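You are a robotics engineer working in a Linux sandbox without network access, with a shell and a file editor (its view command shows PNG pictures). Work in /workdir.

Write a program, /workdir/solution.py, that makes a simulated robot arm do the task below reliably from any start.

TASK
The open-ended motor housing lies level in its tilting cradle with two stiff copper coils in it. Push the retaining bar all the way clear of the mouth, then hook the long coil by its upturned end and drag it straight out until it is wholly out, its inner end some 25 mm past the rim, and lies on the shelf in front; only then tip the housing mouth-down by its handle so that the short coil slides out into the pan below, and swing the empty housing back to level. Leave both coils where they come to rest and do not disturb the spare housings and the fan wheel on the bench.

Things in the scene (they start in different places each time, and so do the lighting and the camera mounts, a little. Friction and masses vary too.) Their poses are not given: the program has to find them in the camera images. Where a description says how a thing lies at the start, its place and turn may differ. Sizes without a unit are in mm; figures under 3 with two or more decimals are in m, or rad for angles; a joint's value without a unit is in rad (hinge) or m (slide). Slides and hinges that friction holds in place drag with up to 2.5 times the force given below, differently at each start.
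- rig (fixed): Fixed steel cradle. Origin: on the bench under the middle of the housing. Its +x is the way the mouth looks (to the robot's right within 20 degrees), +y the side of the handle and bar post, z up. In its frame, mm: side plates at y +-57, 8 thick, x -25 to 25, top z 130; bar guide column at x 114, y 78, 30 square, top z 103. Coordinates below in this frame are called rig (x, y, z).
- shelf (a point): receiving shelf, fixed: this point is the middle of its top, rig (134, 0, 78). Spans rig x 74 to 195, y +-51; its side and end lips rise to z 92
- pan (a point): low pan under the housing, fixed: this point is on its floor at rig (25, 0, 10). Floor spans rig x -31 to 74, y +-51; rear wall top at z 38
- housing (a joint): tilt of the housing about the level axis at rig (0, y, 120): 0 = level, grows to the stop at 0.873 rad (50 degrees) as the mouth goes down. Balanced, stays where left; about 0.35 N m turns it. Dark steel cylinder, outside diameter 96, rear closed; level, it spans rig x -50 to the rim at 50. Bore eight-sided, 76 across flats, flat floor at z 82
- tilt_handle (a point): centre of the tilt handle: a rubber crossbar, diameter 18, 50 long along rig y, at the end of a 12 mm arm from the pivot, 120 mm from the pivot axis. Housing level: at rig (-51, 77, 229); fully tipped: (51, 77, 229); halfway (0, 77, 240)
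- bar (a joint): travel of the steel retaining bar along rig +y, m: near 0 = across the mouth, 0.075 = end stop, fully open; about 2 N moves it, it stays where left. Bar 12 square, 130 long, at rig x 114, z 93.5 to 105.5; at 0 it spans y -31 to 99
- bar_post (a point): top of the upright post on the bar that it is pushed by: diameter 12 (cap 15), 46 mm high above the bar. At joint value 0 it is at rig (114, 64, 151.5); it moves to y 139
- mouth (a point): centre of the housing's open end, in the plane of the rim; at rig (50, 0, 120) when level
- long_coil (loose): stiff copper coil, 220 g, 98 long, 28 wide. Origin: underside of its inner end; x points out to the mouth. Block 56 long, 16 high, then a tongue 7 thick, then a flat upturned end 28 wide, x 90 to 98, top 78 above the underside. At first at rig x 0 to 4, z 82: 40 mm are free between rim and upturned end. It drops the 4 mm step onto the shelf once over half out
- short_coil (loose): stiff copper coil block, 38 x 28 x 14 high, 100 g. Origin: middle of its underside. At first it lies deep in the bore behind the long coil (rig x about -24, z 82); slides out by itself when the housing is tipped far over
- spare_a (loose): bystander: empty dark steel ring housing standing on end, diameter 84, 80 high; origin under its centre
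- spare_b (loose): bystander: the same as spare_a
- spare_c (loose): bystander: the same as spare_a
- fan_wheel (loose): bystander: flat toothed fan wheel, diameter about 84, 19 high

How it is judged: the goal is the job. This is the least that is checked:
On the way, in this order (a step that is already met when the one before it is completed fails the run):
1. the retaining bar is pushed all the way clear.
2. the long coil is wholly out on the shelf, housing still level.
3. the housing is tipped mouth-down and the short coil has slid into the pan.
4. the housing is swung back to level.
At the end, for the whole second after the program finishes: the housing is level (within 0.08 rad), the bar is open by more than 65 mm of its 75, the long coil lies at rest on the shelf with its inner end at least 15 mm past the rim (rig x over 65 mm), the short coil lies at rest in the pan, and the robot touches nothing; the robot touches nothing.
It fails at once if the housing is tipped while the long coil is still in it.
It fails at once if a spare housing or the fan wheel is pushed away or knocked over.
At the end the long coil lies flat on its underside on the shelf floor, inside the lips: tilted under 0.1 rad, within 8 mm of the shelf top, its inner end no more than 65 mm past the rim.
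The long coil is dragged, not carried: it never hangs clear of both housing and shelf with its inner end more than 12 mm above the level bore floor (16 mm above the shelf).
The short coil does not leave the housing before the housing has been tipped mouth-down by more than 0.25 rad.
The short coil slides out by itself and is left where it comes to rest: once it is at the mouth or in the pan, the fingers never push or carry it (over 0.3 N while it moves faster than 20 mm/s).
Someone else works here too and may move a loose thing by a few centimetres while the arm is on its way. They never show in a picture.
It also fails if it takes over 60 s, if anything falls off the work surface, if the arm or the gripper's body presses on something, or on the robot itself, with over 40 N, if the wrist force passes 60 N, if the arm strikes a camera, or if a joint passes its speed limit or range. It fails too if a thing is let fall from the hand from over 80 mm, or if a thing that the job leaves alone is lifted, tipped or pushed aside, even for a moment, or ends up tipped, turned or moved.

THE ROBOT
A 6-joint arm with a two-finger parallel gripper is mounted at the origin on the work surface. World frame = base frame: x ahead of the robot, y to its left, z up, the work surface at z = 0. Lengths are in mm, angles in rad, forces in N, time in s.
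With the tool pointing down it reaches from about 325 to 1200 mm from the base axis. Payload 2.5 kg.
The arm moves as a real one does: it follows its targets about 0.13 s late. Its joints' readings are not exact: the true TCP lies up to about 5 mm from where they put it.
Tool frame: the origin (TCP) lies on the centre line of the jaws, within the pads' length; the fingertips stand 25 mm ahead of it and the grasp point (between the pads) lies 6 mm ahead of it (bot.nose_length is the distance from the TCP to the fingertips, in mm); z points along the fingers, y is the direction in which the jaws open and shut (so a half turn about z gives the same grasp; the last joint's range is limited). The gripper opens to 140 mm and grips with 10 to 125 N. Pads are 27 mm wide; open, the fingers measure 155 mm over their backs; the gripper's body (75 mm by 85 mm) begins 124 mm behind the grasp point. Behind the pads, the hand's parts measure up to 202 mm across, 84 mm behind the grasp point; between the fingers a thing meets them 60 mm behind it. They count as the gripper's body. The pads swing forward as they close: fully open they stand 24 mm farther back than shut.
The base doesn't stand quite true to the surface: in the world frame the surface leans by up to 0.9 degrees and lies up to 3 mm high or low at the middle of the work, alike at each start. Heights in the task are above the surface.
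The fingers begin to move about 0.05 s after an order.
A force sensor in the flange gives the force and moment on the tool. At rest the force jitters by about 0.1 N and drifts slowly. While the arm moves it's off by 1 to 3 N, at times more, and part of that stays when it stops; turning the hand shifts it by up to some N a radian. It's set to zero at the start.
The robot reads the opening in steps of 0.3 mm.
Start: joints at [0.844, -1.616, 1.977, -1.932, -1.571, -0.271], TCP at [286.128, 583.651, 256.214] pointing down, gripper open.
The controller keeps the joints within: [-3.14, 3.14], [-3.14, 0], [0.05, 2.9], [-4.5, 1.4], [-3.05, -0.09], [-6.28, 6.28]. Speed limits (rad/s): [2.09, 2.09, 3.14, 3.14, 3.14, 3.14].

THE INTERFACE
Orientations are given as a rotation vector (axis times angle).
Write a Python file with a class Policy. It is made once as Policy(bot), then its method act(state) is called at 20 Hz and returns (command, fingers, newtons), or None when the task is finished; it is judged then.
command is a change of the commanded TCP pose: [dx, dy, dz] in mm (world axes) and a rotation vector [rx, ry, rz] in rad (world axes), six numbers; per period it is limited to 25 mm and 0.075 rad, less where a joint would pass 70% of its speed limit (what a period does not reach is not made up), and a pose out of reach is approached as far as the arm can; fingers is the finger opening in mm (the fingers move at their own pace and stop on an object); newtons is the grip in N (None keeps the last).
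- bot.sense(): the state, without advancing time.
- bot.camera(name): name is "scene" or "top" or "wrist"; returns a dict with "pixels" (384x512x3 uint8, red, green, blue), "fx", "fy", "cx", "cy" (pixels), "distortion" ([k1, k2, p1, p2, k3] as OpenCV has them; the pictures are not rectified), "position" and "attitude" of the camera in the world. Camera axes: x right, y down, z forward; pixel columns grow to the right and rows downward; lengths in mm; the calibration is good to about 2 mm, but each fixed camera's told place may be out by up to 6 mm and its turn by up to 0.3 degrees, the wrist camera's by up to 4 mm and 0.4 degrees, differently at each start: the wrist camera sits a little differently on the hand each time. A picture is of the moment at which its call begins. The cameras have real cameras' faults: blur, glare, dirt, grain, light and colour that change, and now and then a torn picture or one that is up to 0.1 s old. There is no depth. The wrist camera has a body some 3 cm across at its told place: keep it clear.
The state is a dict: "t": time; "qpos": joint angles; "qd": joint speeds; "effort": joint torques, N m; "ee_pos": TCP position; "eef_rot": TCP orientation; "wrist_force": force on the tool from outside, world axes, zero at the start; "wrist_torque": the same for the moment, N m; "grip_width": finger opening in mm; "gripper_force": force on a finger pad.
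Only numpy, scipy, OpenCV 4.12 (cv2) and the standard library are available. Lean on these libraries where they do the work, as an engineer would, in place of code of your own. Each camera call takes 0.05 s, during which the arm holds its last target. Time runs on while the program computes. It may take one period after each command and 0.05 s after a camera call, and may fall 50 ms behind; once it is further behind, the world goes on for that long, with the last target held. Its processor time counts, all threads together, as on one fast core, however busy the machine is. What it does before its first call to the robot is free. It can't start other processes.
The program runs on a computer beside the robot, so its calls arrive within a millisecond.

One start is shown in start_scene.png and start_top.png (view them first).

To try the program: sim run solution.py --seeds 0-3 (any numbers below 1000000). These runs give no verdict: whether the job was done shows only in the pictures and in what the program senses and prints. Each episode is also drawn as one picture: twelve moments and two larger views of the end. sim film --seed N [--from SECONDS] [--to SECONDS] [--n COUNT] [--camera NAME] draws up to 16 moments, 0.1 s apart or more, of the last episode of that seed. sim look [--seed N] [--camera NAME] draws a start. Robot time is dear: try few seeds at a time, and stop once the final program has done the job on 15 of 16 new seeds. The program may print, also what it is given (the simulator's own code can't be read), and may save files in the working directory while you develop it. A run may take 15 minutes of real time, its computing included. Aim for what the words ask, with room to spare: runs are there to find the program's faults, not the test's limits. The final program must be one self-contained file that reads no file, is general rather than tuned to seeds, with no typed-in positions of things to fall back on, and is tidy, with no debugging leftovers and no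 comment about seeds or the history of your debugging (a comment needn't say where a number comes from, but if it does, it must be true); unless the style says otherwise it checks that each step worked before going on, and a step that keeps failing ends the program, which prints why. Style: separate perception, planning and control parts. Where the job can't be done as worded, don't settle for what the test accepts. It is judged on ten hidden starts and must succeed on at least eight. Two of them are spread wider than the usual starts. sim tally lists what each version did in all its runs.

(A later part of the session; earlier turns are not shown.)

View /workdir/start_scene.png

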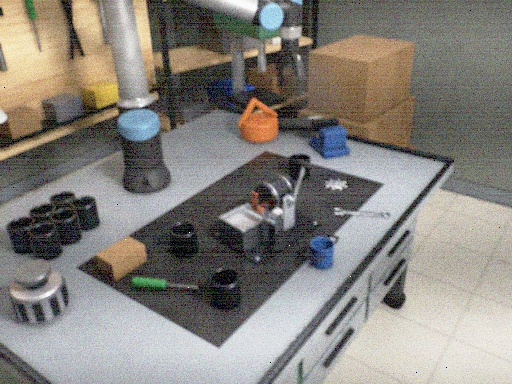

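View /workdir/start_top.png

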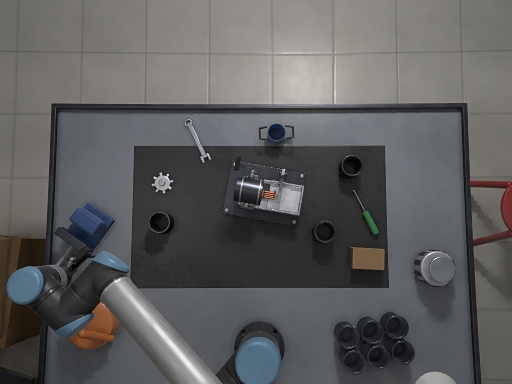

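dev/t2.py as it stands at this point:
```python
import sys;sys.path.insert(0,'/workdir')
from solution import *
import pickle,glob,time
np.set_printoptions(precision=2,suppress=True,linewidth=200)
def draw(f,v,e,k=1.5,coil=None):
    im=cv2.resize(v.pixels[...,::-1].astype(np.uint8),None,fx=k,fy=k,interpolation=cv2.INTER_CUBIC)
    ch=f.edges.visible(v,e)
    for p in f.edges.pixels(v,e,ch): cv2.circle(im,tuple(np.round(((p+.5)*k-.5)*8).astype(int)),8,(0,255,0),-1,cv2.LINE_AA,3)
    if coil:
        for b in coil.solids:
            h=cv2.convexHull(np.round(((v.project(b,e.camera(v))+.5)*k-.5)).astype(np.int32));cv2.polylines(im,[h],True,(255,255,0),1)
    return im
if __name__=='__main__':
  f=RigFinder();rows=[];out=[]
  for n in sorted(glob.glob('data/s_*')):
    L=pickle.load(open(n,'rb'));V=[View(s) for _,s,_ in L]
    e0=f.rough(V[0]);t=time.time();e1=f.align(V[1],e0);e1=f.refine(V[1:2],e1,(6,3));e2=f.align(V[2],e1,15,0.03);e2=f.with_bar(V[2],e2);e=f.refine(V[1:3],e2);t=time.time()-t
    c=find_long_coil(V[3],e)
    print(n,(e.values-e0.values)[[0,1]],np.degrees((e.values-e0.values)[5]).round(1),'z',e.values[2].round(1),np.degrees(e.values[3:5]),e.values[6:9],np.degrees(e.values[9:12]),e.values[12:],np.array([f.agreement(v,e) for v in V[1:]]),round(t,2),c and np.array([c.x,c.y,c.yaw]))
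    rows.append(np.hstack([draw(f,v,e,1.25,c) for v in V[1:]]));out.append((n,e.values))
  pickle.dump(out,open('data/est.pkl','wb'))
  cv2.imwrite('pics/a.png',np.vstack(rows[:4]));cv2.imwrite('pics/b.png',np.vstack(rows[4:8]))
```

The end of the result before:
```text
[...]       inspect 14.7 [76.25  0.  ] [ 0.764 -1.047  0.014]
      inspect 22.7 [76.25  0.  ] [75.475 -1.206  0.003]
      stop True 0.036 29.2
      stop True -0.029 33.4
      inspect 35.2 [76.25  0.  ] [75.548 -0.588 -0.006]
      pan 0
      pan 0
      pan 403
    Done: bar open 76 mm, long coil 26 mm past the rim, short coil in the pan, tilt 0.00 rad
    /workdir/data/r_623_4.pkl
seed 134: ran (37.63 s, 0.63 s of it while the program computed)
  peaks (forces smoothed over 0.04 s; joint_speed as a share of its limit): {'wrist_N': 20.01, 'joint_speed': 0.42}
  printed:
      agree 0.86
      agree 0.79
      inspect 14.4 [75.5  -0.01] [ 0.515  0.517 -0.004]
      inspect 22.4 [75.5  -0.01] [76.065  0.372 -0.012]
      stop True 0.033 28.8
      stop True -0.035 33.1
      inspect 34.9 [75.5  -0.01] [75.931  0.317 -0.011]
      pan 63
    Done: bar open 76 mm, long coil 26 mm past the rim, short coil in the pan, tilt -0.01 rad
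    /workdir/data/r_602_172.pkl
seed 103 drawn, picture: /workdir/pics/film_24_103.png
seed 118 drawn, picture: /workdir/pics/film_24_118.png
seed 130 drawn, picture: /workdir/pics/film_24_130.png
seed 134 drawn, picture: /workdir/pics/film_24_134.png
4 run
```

```bash
cd /workdir; cat > dev/pan.py <<'E'
import sys;sys.path.insert(0,'/workdir');sys.path.insert(0,'/workdir/dev')
from t2 import *
T=[]
for n in sys.argv[1:]:
    log,views,v=pickle.load(open(n,'rb'));e=Estimate(v);r=[]
    for nm,s,st,ev in views[6:]:
        V=View(s);p=V.project(np.array([[55,0,40.]]),e.camera(V))[0].astype(int);p=np.clip(p,[80,70],[432,314])
        r.append(cv2.resize(V.pixels[p[1]-70:p[1]+70,p[0]-80:p[0]+80,::-1].astype(np.uint8),None,fx=2,fy=2,interpolation=cv2.INTER_CUBIC))
    T+=r
while len(T)%6:T.append(0*T[0])
cv2.imwrite('pics/a.png',np.vstack([np.hstack(T[i:i+6]) for i in range(0,len(T),6)]))
E
python3 dev/pan.py data/r_424_-68.pkl data/r_404_160.pkl data/r_602_172.pkl data/r_623_4.pkl data/r_594_-57.pkl data/r_580_-37.pkl data/r_544_127.pkl data/r_527_6.pkl
```

View /workdir/pics/a.png

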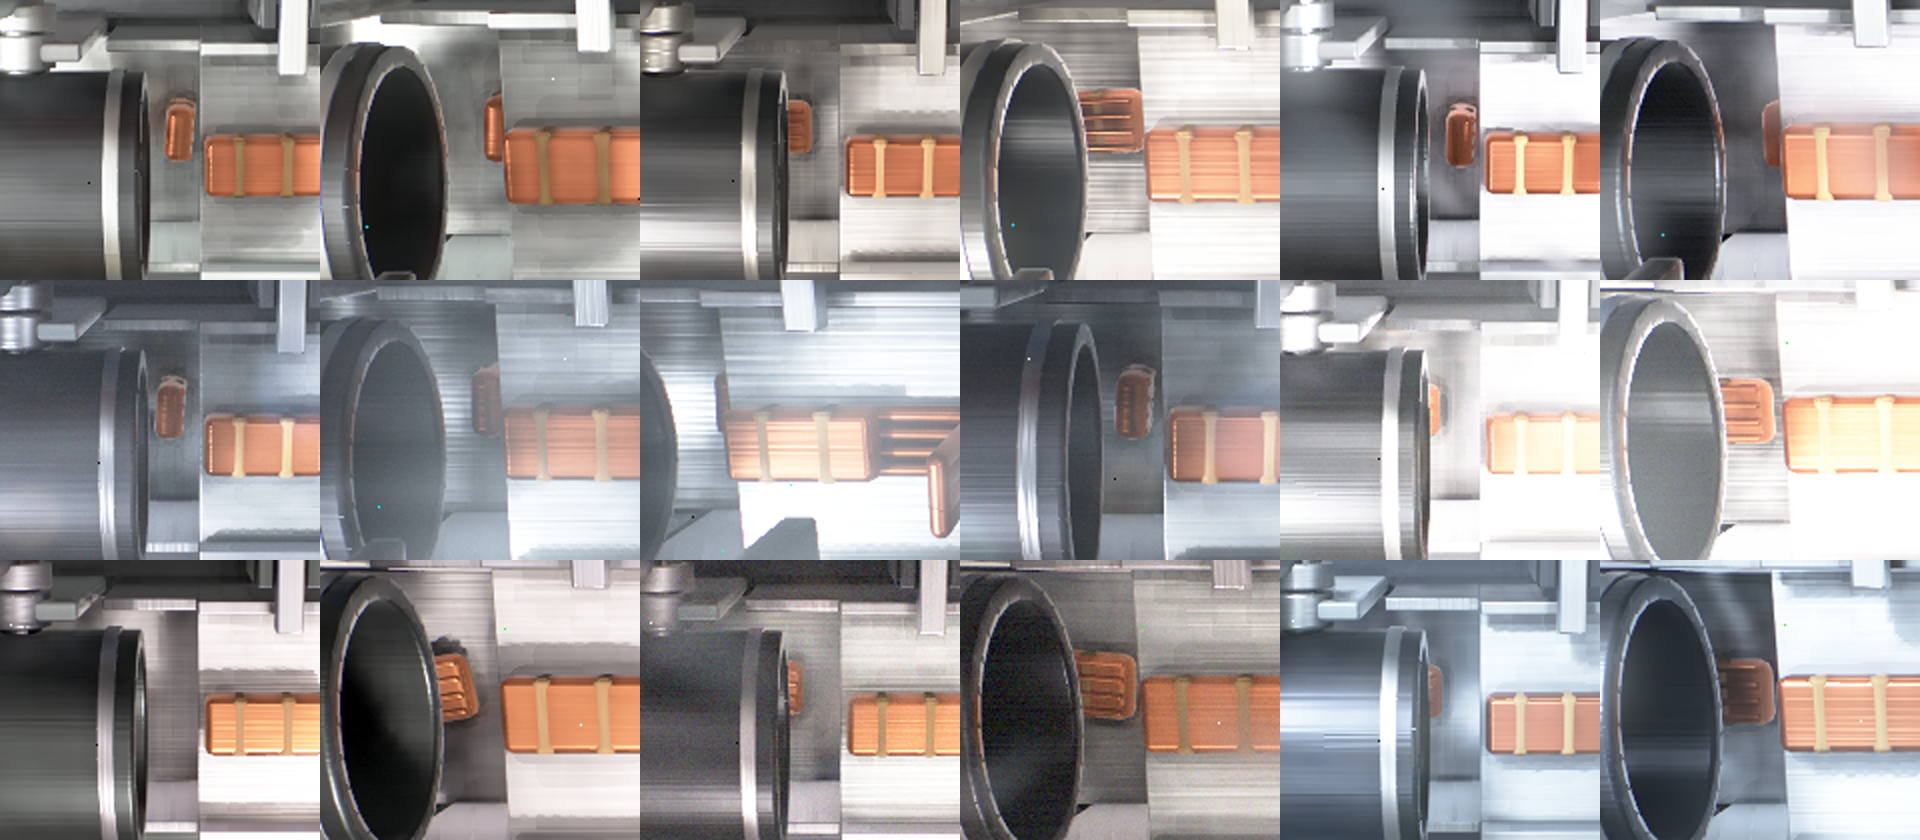

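```bash
cd /workdir; cat > dev/mu.py <<'E'
import sys;sys.path.insert(0,'/workdir');sys.path.insert(0,'/workdir/dev')
from t2 import *
for n in sorted(glob.glob('data/r_*')):
    log,views,v=pickle.load(open(n,'rb'));inv=Estimate(v).rig.inverse()
    P=np.array([inv.apply(l[1]+Rotation.from_rotvec(l[2]).apply([0,0,25])) for l in log]);G=np.array([l[5] for l in log]);t=np.array([l[0] for l in log])
    m=(P[:,2]<114)&(P[:,0]>112)&(P[:,0]<130)&(abs(P[:,1])<10);m2=(P[:,2]<114)&(P[:,0]>150)&(P[:,0]<165)
    th=np.arctan2(P[:,0],P[:,2]-120)+.436-.09;i=np.flatnonzero((abs(P[:,1]-77)<2)&(P[:,2]<232)&(P[:,2]>200)&(th>.05)&(np.gradient(th)>.003)&(th<.8)&(t<33))
    print(n,'mu',round(np.median(G[m])*2/2.16,2),round(np.median(G[m2])*2/2.16,2));
    if len(i): print('   ',' '.join(f'{th[k]:.2f}:{G[k]:.2f}' for k in i[:34]))
E
python3 dev/mu.py; which gcc cc; python3 -c "import mujoco"
```

```text
data/r_404_160.pkl mu 0.11 0.19
    0.05:3.00 0.08:3.12 0.11:3.25 0.14:3.36 0.17:3.46 0.20:3.56 0.23:3.51 0.27:3.48 0.30:3.45 0.34:3.40 0.37:3.33 0.41:3.25 0.44:3.15 0.47:3.03 0.51:3.05 0.54:2.75 0.57:2.90 0.60:2.80 0.63:2.68 0.66:2.84 0.69:2.77 0.71:2.68 0.73:2.71 0.75:2.67 0.77:2.64 0.79:2.61 0.80:2.58
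data/r_424_-68.pkl mu 0.1 0.19
    0.05:3.38 0.08:3.59 0.11:3.61 0.14:3.60 0.17:3.59 0.20:3.58 0.23:3.56 0.27:3.53 0.30:3.49 0.34:3.43 0.37:3.36 0.41:3.25 0.44:3.13 0.47:3.21 0.51:3.06 0.54:3.25 0.57:3.29 0.60:3.19 0.63:3.13 0.66:3.11 0.69:3.09 0.71:3.06 0.73:3.04 0.75:3.01 0.77:2.98 0.79:2.96 0.80:2.93
data/r_471_147.pkl mu 0.12 0.19
    0.05:2.05 0.07:2.07 0.09:2.08 0.12:2.09 0.14:2.10 0.16:2.10 0.18:2.09 0.21:2.07 0.23:2.04 0.25:1.99 0.28:1.93 0.30:1.85 0.33:1.82 0.35:1.88 0.38:1.84 0.40:1.84 0.43:1.82 0.45:1.80 0.47:1.77 0.50:1.75 0.52:1.73 0.54:1.70 0.56:1.68 0.58:1.71 0.60:1.69 0.62:1.68 0.64:1.66 0.65:1.65 0.67:1.64 0.68:1.62 0.70:1.61 0.71:1.60 0.72:1.59 0.73:1.57
data/r_527_6.pkl mu 0.2 0.22
    0.05:2.64 0.07:2.72 0.09:2.78 0.11:2.85 0.13:2.92 0.16:2.99 0.18:3.06 0.20:3.13 0.22:3.10 0.25:3.09 0.27:3.07 0.30:3.05 0.32:3.01 0.34:2.96 0.37:2.89 0.39:2.81 0.42:2.71 0.44:2.78 0.47:2.75 0.49:2.70 0.52:2.73 0.54:2.69 0.56:2.69 0.58:2.61 0.61:2.66 0.63:2.67 0.65:2.69 0.67:2.70 0.68:2.70 0.70:2.71 0.72:2.60 0.73:2.58 0.75:2.57 0.76:2.55
data/r_540_184.pkl mu 0.11 0.21
    0.06:3.16 0.08:3.14 0.10:3.14 0.12:3.13 0.14:3.13 0.16:3.12 0.19:3.10 0.21:3.08 0.24:3.04 0.26:2.98 0.29:2.91 0.31:2.82 0.34:2.70 0.36:2.81 0.39:2.83 0.41:2.79 0.43:2.68 0.46:2.76 0.48:2.74 0.51:2.75 0.53:2.75 0.55:2.75 0.57:2.75 0.59:2.75 0.61:2.74 0.63:2.74 0.64:2.67 0.66:2.65 0.67:2.64 0.69:2.62 0.70:2.61 0.71:2.59 0.72:2.58 0.73:2.57
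data/r_544_127.pkl mu 0.21 0.33
    0.06:3.33 0.08:3.35 0.10:3.38 0.13:3.40 0.15:3.42 0.17:3.44 0.19:3.45 0.22:3.47 0.24:3.48 0.26:3.49 0.29:3.49 0.31:3.48 0.34:3.45 0.36:3.41 0.39:3.38 0.41:3.30 0.44:3.32 0.46:3.24 0.49:3.36 0.51:3.22 0.53:3.29 0.56:3.32 0.58:3.25 0.60:3.25 0.62:3.23 0.64:3.22 0.66:3.20 0.68:3.19 0.70:3.17 0.72:3.15 0.73:3.13 0.75:3.12 0.76:3.10 0.77:3.08
data/r_580_-37.pkl mu 0.13 0.2
    0.07:2.47 0.08:2.54 0.11:2.61 0.13:2.69 0.15:2.75 0.17:2.71 0.19:2.71 0.22:2.70 0.24:2.69 0.27:2.66 0.29:2.62 0.31:2.58 0.34:2.52 0.36:2.44 0.39:2.34 0.41:2.27 0.44:2.37 0.46:2.33 0.49:2.16 0.51:2.27 0.54:2.25 0.56:2.25 0.58:2.24 0.60:2.22 0.62:2.20 0.64:2.18 0.66:2.16 0.68:2.13 0.70:2.10 0.72:2.07 0.73:2.03 0.75:2.05 0.76:2.02 0.77:2.00
data/r_594_-57.pkl mu 0.14 0.2
    0.05:3.54 0.07:3.59 0.09:3.63 0.11:3.68 0.13:3.72 0.15:3.76 0.18:3.81 0.20:3.85 0.22:3.89 0.25:3.93 0.27:3.96 0.29:3.99 0.32:4.00 0.34:4.03 0.37:4.02 0.39:4.01 0.42:3.97 0.44:3.95 0.47:4.02 0.49:3.62 0.51:3.79 0.54:3.70 0.56:3.74 0.58:3.77 0.60:3.64 0.62:3.67 0.64:3.67 0.66:3.67 0.68:3.67 0.70:3.66 0.72:3.66 0.73:3.65 0.75:3.64 0.76:3.63
data/r_602_172.pkl mu 0.09 0.23
    0.06:2.76 0.09:2.86 0.12:2.95 0.15:3.04 0.18:3.03 0.21:3.02 0.25:3.00 0.28:2.97 0.31:2.93 0.35:2.87 0.38:2.80 0.42:2.70 0.45:2.62 0.48:2.55 0.52:2.63 0.55:2.50 0.58:2.53 0.61:2.50 0.64:2.43 0.66:2.43 0.69:2.39 0.71:2.35 0.74:2.32 0.76:2.28 0.77:2.25 0.79:2.22 0.80:2.19
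data/r_623_4.pkl mu 0.08 0.18
    0.07:2.05 0.09:2.13 0.12:2.21 0.15:2.20 0.18:2.20 0.21:2.18 0.25:2.16 0.28:2.13 0.32:2.09 0.35:2.02 0.38:1.93 0.42:1.83 0.45:1.84 0.48:1.78 0.52:1.83 0.55:1.71 0.58:1.73 0.61:1.67 0.64:1.68 0.67:1.65 0.69:1.61 0.72:1.58 0.74:1.55 0.76:1.52 0.77:1.49 0.79:1.47
which: no gcc in (/usr/local/sbin:/usr/local/bin:/usr/sbin:/usr/bin:/sbin:/bin)
which: no cc in (/usr/local/sbin:/usr/local/bin:/usr/sbin:/usr/bin:/sbin:/bin)
```

```bash
cd /workdir; cat > dev/fall.py <<'E'
import numpy as np,sys
mus=np.array([.1,.13,.16,.2,.24,.28,.33,.4,.5]);sp=np.array([.2,.25,.3,.35,.4,.45,.5,.6,.7,.85,1.0,1.3])
def run(mupan,tc):
    MU,SP=[a.ravel() for a in np.meshgrid(mus,sp)];N=len(MU);MP=MU if mupan is None else MU*0+mupan
    m=.1;I=m*(.038**2+.014**2)/12;p=np.tile([-.024,.089],(N,1));v=np.zeros((N,2));a=np.zeros(N);w=np.zeros(N)
    dt=1e-4;k=m/tc**2/2;c=m/tc;D=1.5*.915/SP;ex=np.full(N,np.nan);T=np.full(N,np.inf)
    t0=D*.19
    for s in range(26000):
        u=np.clip((t0+s*dt)/D,0,1);th=np.maximum(.915*u*u*(3-2*u)-.092,0);om=np.where(th>0,.915*6*u*(1-u)/D,0)
        ex_=np.c_[np.cos(th),-np.sin(th)];ez=np.c_[np.sin(th),np.cos(th)];bx=np.c_[np.cos(a),-np.sin(a)];bz=np.c_[np.sin(a),np.cos(a)]
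        F=np.tile([0,-9.81*m],(N,1));Tq=np.zeros(N);piv=np.array([0,.12])
        def con(q,n,d,vo,mu):
            r=q-p;vr=v+w[:,None]*np.c_[r[:,1],-r[:,0]]-vo;vn=(vr*n).sum(1);tt=np.c_[n[:,1],-n[:,0]];vt=(vr*tt).sum(1)
            fn=np.where(d>0,np.maximum(k*d-c*vn,0),0);ft=-np.clip(vt*100,-mu*fn,mu*fn);f=fn[:,None]*n+ft[:,None]*tt
            F[:]+=f;Tq[:]+=r[:,1]*f[:,0]-r[:,0]*f[:,1]
        hv=lambda q:om[:,None]*np.c_[q[:,1]-.12,-q[:,0]]
        for sx in(-1,1):
            for sz in(-1,1):
                q=p+sx*.019*bx+sz*.007*bz
                if sz<0:
                    lx=((q-piv)*ex_).sum(1);d=-.038-((q-piv)*ez).sum(1);con(q,ez,np.where((lx<.05)&(d<.003),d,-1),hv(q),MU)
                con(q,np.tile([0,1.],(N,1)),.01-q[:,1],0,MP);con(q,np.tile([-1.,0],(N,1)),q[:,0]-.074,0,MP)
        lip=piv+.05*ex_-.038*ez;lx=((lip-p)*bx).sum(1);d=((lip-p)*bz).sum(1)+.007
        con(lip,bz,np.where((abs(lx)<.019)&(d<.003),d,-1),hv(lip),MU)
        v+=F/m*dt;w+=Tq/I*dt;p+=v*dt;a+=w*dt
        ex=np.where(np.isnan(ex)&(((p-piv)*ex_).sum(1)>.05),th,ex)
    print('pan mu',mupan,'tc',tc,' cols mu',mus)
    for i,s in enumerate(sp): print(f'{s:4}',' | '.join(f'{ex[j]:.2f} {np.degrees(a[j]):4.0f} x{p[j,0]*1e3:3.0f}' for j in range(i*len(mus),(i+1)*len(mus))))
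run(eval(sys.argv[1]),float(sys.argv[2]))
E
(python3 dev/fall.py None 0.002 >dev/f1 & python3 dev/fall.py 0.4 0.002 >dev/f2 & python3 dev/fall.py None 0.004 > dev/f3 & python3 dev/fall.py 0.7 0.004 > dev/f4; wait); cat dev/f[1-4]
```

```text
pan mu None tc 0.002  cols mu [0.1  0.13 0.16 0.2  0.24 0.28 0.33 0.4  0.5 ]
 0.2 0.21  180 x 52 | 0.25   90 x 46 | 0.28   90 x 49 | 0.32   90 x 59 | 0.35   90 x 66 | 0.39   90 x 67 | 0.44   71 x 61 | nan   26 x-13 | nan   26 x-33
0.25 0.23  180 x 52 | 0.26   90 x 48 | 0.30   90 x 56 | 0.34   -0 x 39 | 0.37   -0 x 38 | 0.41   90 x 67 | 0.46   -0 x 41 | 0.51   90 x 67 | nan   33 x 14
 0.3 0.25   90 x 45 | 0.28   90 x 48 | 0.31   90 x 52 | 0.35   -0 x 39 | 0.39   -0 x 39 | 0.43   90 x 67 | 0.47   -0 x 42 | 0.53   -0 x 41 | 0.61   87 x 59
0.35 0.27   90 x 46 | 0.30   90 x 52 | 0.33    0 x 37 | 0.37    0 x 39 | 0.41   -0 x 39 | 0.45   -0 x 40 | 0.49   -0 x 42 | 0.55   90 x 67 | 0.62   90 x 60
 0.4 0.28   90 x 46 | 0.32   90 x 50 | 0.35   -0 x 38 | 0.39    0 x 40 | 0.42   90 x 67 | 0.46   90 x 67 | 0.50   -0 x 43 | 0.56   90 x 67 | 0.63   90 x 59
0.45 0.30   90 x 51 | 0.33    0 x 41 | 0.36   -0 x 39 | 0.40   -0 x 39 | 0.44   90 x 67 | 0.48   -0 x 41 | 0.52   -0 x 43 | 0.57   90 x 67 | 0.65   90 x 59
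 0.5 0.32   90 x 56 | 0.35    0 x 42 | 0.38    0 x 40 | 0.42    0 x 39 | 0.45   -0 x 40 | 0.49    0 x 42 | 0.53    0 x 43 | 0.59   90 x 67 | 0.66   90 x 58
 0.6 0.34    0 x 41 | 0.38   -0 x 41 | 0.41   -0 x 40 | 0.45   -0 x 40 | 0.48    0 x 41 | 0.52   -0 x 43 | 0.56   -0 x 43 | 0.61   90 x 65 | 0.68   90 x 57
 0.7 0.37   -0 x 42 | 0.40   -0 x 40 | 0.43   90 x 67 | 0.47   -0 x 42 | 0.51   -0 x 43 | 0.54    0 x 45 | 0.58    0 x 42 | 0.64   90 x 63 | 0.70   90 x 55
0.85 0.41   90 x 67 | 0.44   90 x 67 | 0.47   90 x 67 | 0.51    0 x 44 | 0.54   -0 x 46 | 0.58   -0 x 45 | 0.62   -0 x 45 | 0.67   90 x 60 | 0.73  111 x 61
 1.0 0.45   90 x 67 | 0.48   90 x 67 | 0.51   -0 x 43 | 0.54   -0 x 48 | 0.58   -0 x 45 | 0.61    0 x 49 | 0.65   -0 x 38 | 0.69   90 x 58 | 0.75  115 x 60
 1.3 0.51    0 x 48 | 0.54   -0 x 50 | 0.57    0 x 42 | 0.61   -0 x 47 | 0.64    0 x 49 | 0.67    0 x 49 | 0.70   90 x 58 | 0.74  111 x 61 | 0.79  122 x 58
pan mu 0.4 tc 0.002  cols mu [0.1  0.13 0.16 0.2  0.24 0.28 0.33 0.4  0.5 ]
 0.2 0.21   90 x 50 | 0.25   90 x 51 | 0.28   90 x 52 | 0.32   90 x 58 | 0.35   -0 x 37 | 0.39   -0 x 40 | 0.44   66 x 60 | nan   26 x-13 | nan   26 x-33
0.25 0.23   90 x 49 | 0.26   90 x 51 | 0.30  112 x 60 | 0.34    0 x 47 | 0.37   -0 x 38 | 0.41   -0 x 40 | 0.46   -0 x 42 | 0.51   90 x 67 | nan   33 x 14
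 0.3 0.25   90 x 50 | 0.28   90 x 51 | 0.31   90 x 54 | 0.35   -0 x 47 | 0.39   -0 x 38 | 0.43   -0 x 40 | 0.47   -0 x 42 | 0.53   -0 x 41 | 0.61   86 x 59
0.35 0.27   90 x 49 | 0.30  115 x 60 | 0.33   -0 x 46 | 0.37    0 x 46 | 0.41   -0 x 38 | 0.45   -0 x 41 | 0.49   -0 x 43 | 0.55   90 x 67 | 0.62   90 x 60
 0.4 0.28   90 x 50 | 0.32  112 x 60 | 0.35   -0 x 46 | 0.39   -0 x 46 | 0.42    0 x 39 | 0.46   -0 x 41 | 0.50   -0 x 43 | 0.56   90 x 67 | 0.63   90 x 59
0.45 0.30   90 x 51 | 0.33    0 x 47 | 0.36    0 x 46 | 0.40    0 x 45 | 0.44   -0 x 40 | 0.48   -0 x 42 | 0.52   -0 x 43 | 0.57   90 x 67 | 0.65   90 x 59
 0.5 0.32  114 x 60 | 0.35   -0 x 46 | 0.38   -0 x 46 | 0.42    0 x 43 | 0.45   -0 x 40 | 0.49   -0 x 42 | 0.53   -0 x 43 | 0.59   90 x 67 | 0.66   90 x 58
 0.6 0.34   -0 x 47 | 0.38   -0 x 46 | 0.41   -0 x 46 | 0.45    0 x 40 | 0.48   -0 x 42 | 0.52    0 x 43 | 0.56   -0 x 42 | 0.61   90 x 65 | 0.68   90 x 57
 0.7 0.37    0 x 46 | 0.40    0 x 46 | 0.43    0 x 45 | 0.47   -0 x 39 | 0.51   -0 x 43 | 0.54   -0 x 44 | 0.58   -0 x 42 | 0.64   90 x 63 | 0.70   90 x 55
0.85 0.41   -0 x 46 | 0.44    0 x 46 | 0.47   -0 x 41 | 0.51    0 x 42 | 0.54    0 x 44 | 0.58    0 x 42 | 0.62   -0 x 40 | 0.67   90 x 60 | 0.73  111 x 61
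 1.0 0.45    0 x 46 | 0.48   -0 x 42 | 0.51    0 x 41 | 0.54    0 x 44 | 0.58   -0 x 44 | 0.61   -0 x 41 | 0.65   90 x 63 | 0.69   90 x 58 | 0.75  115 x 60
 1.3 0.51   -0 x 40 | 0.54    0 x 43 | 0.57    0 x 44 | 0.61   -0 x 43 | 0.64    0 x 39 | 0.67   90 x 62 | 0.70   90 x 58 | 0.74  111 x 61 | 0.79  123 x 58
pan mu None tc 0.004  cols mu [0.1  0.13 0.16 0.2  0.24 0.28 0.33 0.4  0.5 ]
 0.2 0.21  180 x 52 | 0.25   90 x 49 | 0.28   90 x 57 | 0.32   90 x 65 | 0.35   90 x 66 | 0.39   90 x 67 | 0.44   77 x 63 | nan   26 x-13 | nan   26 x-33
0.25 0.23   90 x 45 | 0.26   90 x 53 | 0.30   90 x 57 | 0.34   90 x 66 | 0.37   90 x 66 | 0.41   90 x 67 | 0.46   90 x 67 | 0.51   90 x 67 | nan   33 x 14
 0.3 0.25   90 x 49 | 0.28   90 x 55 | 0.31   90 x 64 | 0.35   90 x 66 | 0.39   90 x 67 | 0.43   90 x 67 | 0.47   -0 x 41 | 0.53   90 x 67 | 0.61   90 x 60
0.35 0.27   90 x 52 | 0.30   90 x 57 | 0.33    0 x 40 | 0.37   90 x 66 | 0.41   90 x 67 | 0.45   90 x 67 | 0.49    0 x 42 | 0.55   90 x 67 | 0.62   90 x 59
 0.4 0.28   90 x 54 | 0.32   90 x 65 | 0.35   90 x 66 | 0.39   90 x 66 | 0.42   90 x 67 | 0.46   90 x 67 | 0.50    0 x 43 | 0.56   90 x 67 | 0.63   90 x 59
0.45 0.30   90 x 57 | 0.33    0 x 40 | 0.36   90 x 67 | 0.40   90 x 67 | 0.44   90 x 67 | 0.48   90 x 67 | 0.52   -0 x 43 | 0.57   90 x 67 | 0.65   90 x 58
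 0.5 0.32   90 x 60 | 0.35   90 x 66 | 0.38   90 x 67 | 0.42   90 x 67 | 0.45   90 x 67 | 0.49   -0 x 42 | 0.53   -0 x 43 | 0.59   90 x 66 | 0.66   90 x 57
 0.6 0.34   90 x 66 | 0.38   90 x 67 | 0.41   90 x 67 | 0.45   90 x 67 | 0.48   90 x 67 | 0.52   -0 x 43 | 0.56    0 x 41 | 0.61   90 x 64 | 0.68   90 x 56
 0.7 0.37   90 x 64 | 0.40   90 x 67 | 0.43   90 x 67 | 0.47   90 x 67 | 0.51    0 x 43 | 0.54   -0 x 44 | 0.58   90 x 67 | 0.64   90 x 62 | 0.70   90 x 55
0.85 0.41   90 x 66 | 0.44   90 x 67 | 0.47   90 x 67 | 0.51   -0 x 43 | 0.54   -0 x 45 | 0.58   -0 x 43 | 0.62   90 x 67 | 0.67   90 x 60 | 0.73  113 x 60
 1.0 0.45   90 x 67 | 0.48   90 x 67 | 0.51   90 x 67 | 0.54   -0 x 45 | 0.58    0 x 46 | 0.61    0 x 44 | 0.65   90 x 64 | 0.69   90 x 57 | 0.75  117 x 59
 1.3 0.51   90 x 67 | 0.54   -0 x 46 | 0.57    0 x 45 | 0.61   -0 x 48 | 0.64    0 x 49 | 0.67    0 x 48 | 0.70   90 x 58 | 0.74  112 x 60 | 0.79  124 x 58
pan mu 0.7 tc 0.004  cols mu [0.1  0.13 0.16 0.2  0.24 0.28 0.33 0.4  0.5 ]
 0.2 0.21   90 x 50 | 0.25   90 x 51 | 0.28   90 x 53 | 0.32    0 x 47 | 0.35    0 x 48 | 0.39   -0 x 47 | 0.44   46 x 54 | nan   26 x-13 | nan   26 x-33
0.25 0.23   90 x 50 | 0.26   90 x 51 | 0.30   90 x 52 | 0.34    0 x 51 | 0.37    0 x 48 | 0.41   -0 x 47 | 0.46   -0 x 43 | 0.51   90 x 67 | nan   33 x 14
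 0.3 0.25   90 x 50 | 0.28   90 x 52 | 0.31   90 x 52 | 0.35    0 x 51 | 0.39    0 x 48 | 0.43    0 x 47 | 0.47   -0 x 44 | 0.53   90 x 67 | 0.61   90 x 60
0.35 0.27   90 x 50 | 0.30   90 x 51 | 0.33    0 x 54 | 0.37   -0 x 50 | 0.41   -0 x 47 | 0.45   -0 x 47 | 0.49   -0 x 44 | 0.55   90 x 67 | 0.62   90 x 59
 0.4 0.28   90 x 51 | 0.32   -0 x 46 | 0.35    0 x 53 | 0.39    0 x 49 | 0.42   -0 x 47 | 0.46   -0 x 47 | 0.50   -0 x 44 | 0.56   90 x 67 | 0.63   90 x 59
0.45 0.30   90 x 50 | 0.33    0 x 55 | 0.36   -0 x 52 | 0.40    0 x 48 | 0.44   -0 x 47 | 0.48    0 x 46 | 0.52   -0 x 44 | 0.57   90 x 66 | 0.65   90 x 58
 0.5 0.32    0 x 46 | 0.35    0 x 54 | 0.38   -0 x 51 | 0.42   -0 x 48 | 0.45    0 x 47 | 0.49   -0 x 45 | 0.53    0 x 44 | 0.59   90 x 65 | 0.66   90 x 57
 0.6 0.34   -0 x 55 | 0.38   -0 x 53 | 0.41   -0 x 50 | 0.45   -0 x 47 | 0.48   -0 x 47 | 0.52    0 x 43 | 0.56   90 x 67 | 0.61   90 x 64 | 0.68   90 x 56
 0.7 0.37   -0 x 54 | 0.40   -0 x 51 | 0.43   -0 x 48 | 0.47    0 x 47 | 0.51   -0 x 48 | 0.54    0 x 45 | 0.58   90 x 67 | 0.64   90 x 62 | 0.70   90 x 55
0.85 0.41   -0 x 51 | 0.44    0 x 49 | 0.47   -0 x 47 | 0.51    0 x 48 | 0.54    0 x 44 | 0.58   90 x 67 | 0.62   90 x 65 | 0.67   90 x 59 | 0.73  113 x 60
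 1.0 0.45    0 x 49 | 0.48   -0 x 48 | 0.51   -0 x 48 | 0.54    0 x 45 | 0.58    0 x 43 | 0.61   90 x 67 | 0.65   90 x 62 | 0.69   90 x 57 | 0.75  117 x 59
 1.3 0.51    0 x 48 | 0.54    0 x 48 | 0.57   -0 x 45 | 0.61   90 x 67 | 0.64   90 x 64 | 0.67   90 x 61 | 0.70   90 x 57 | 0.74  113 x 60 | 0.79  124 x 58
```

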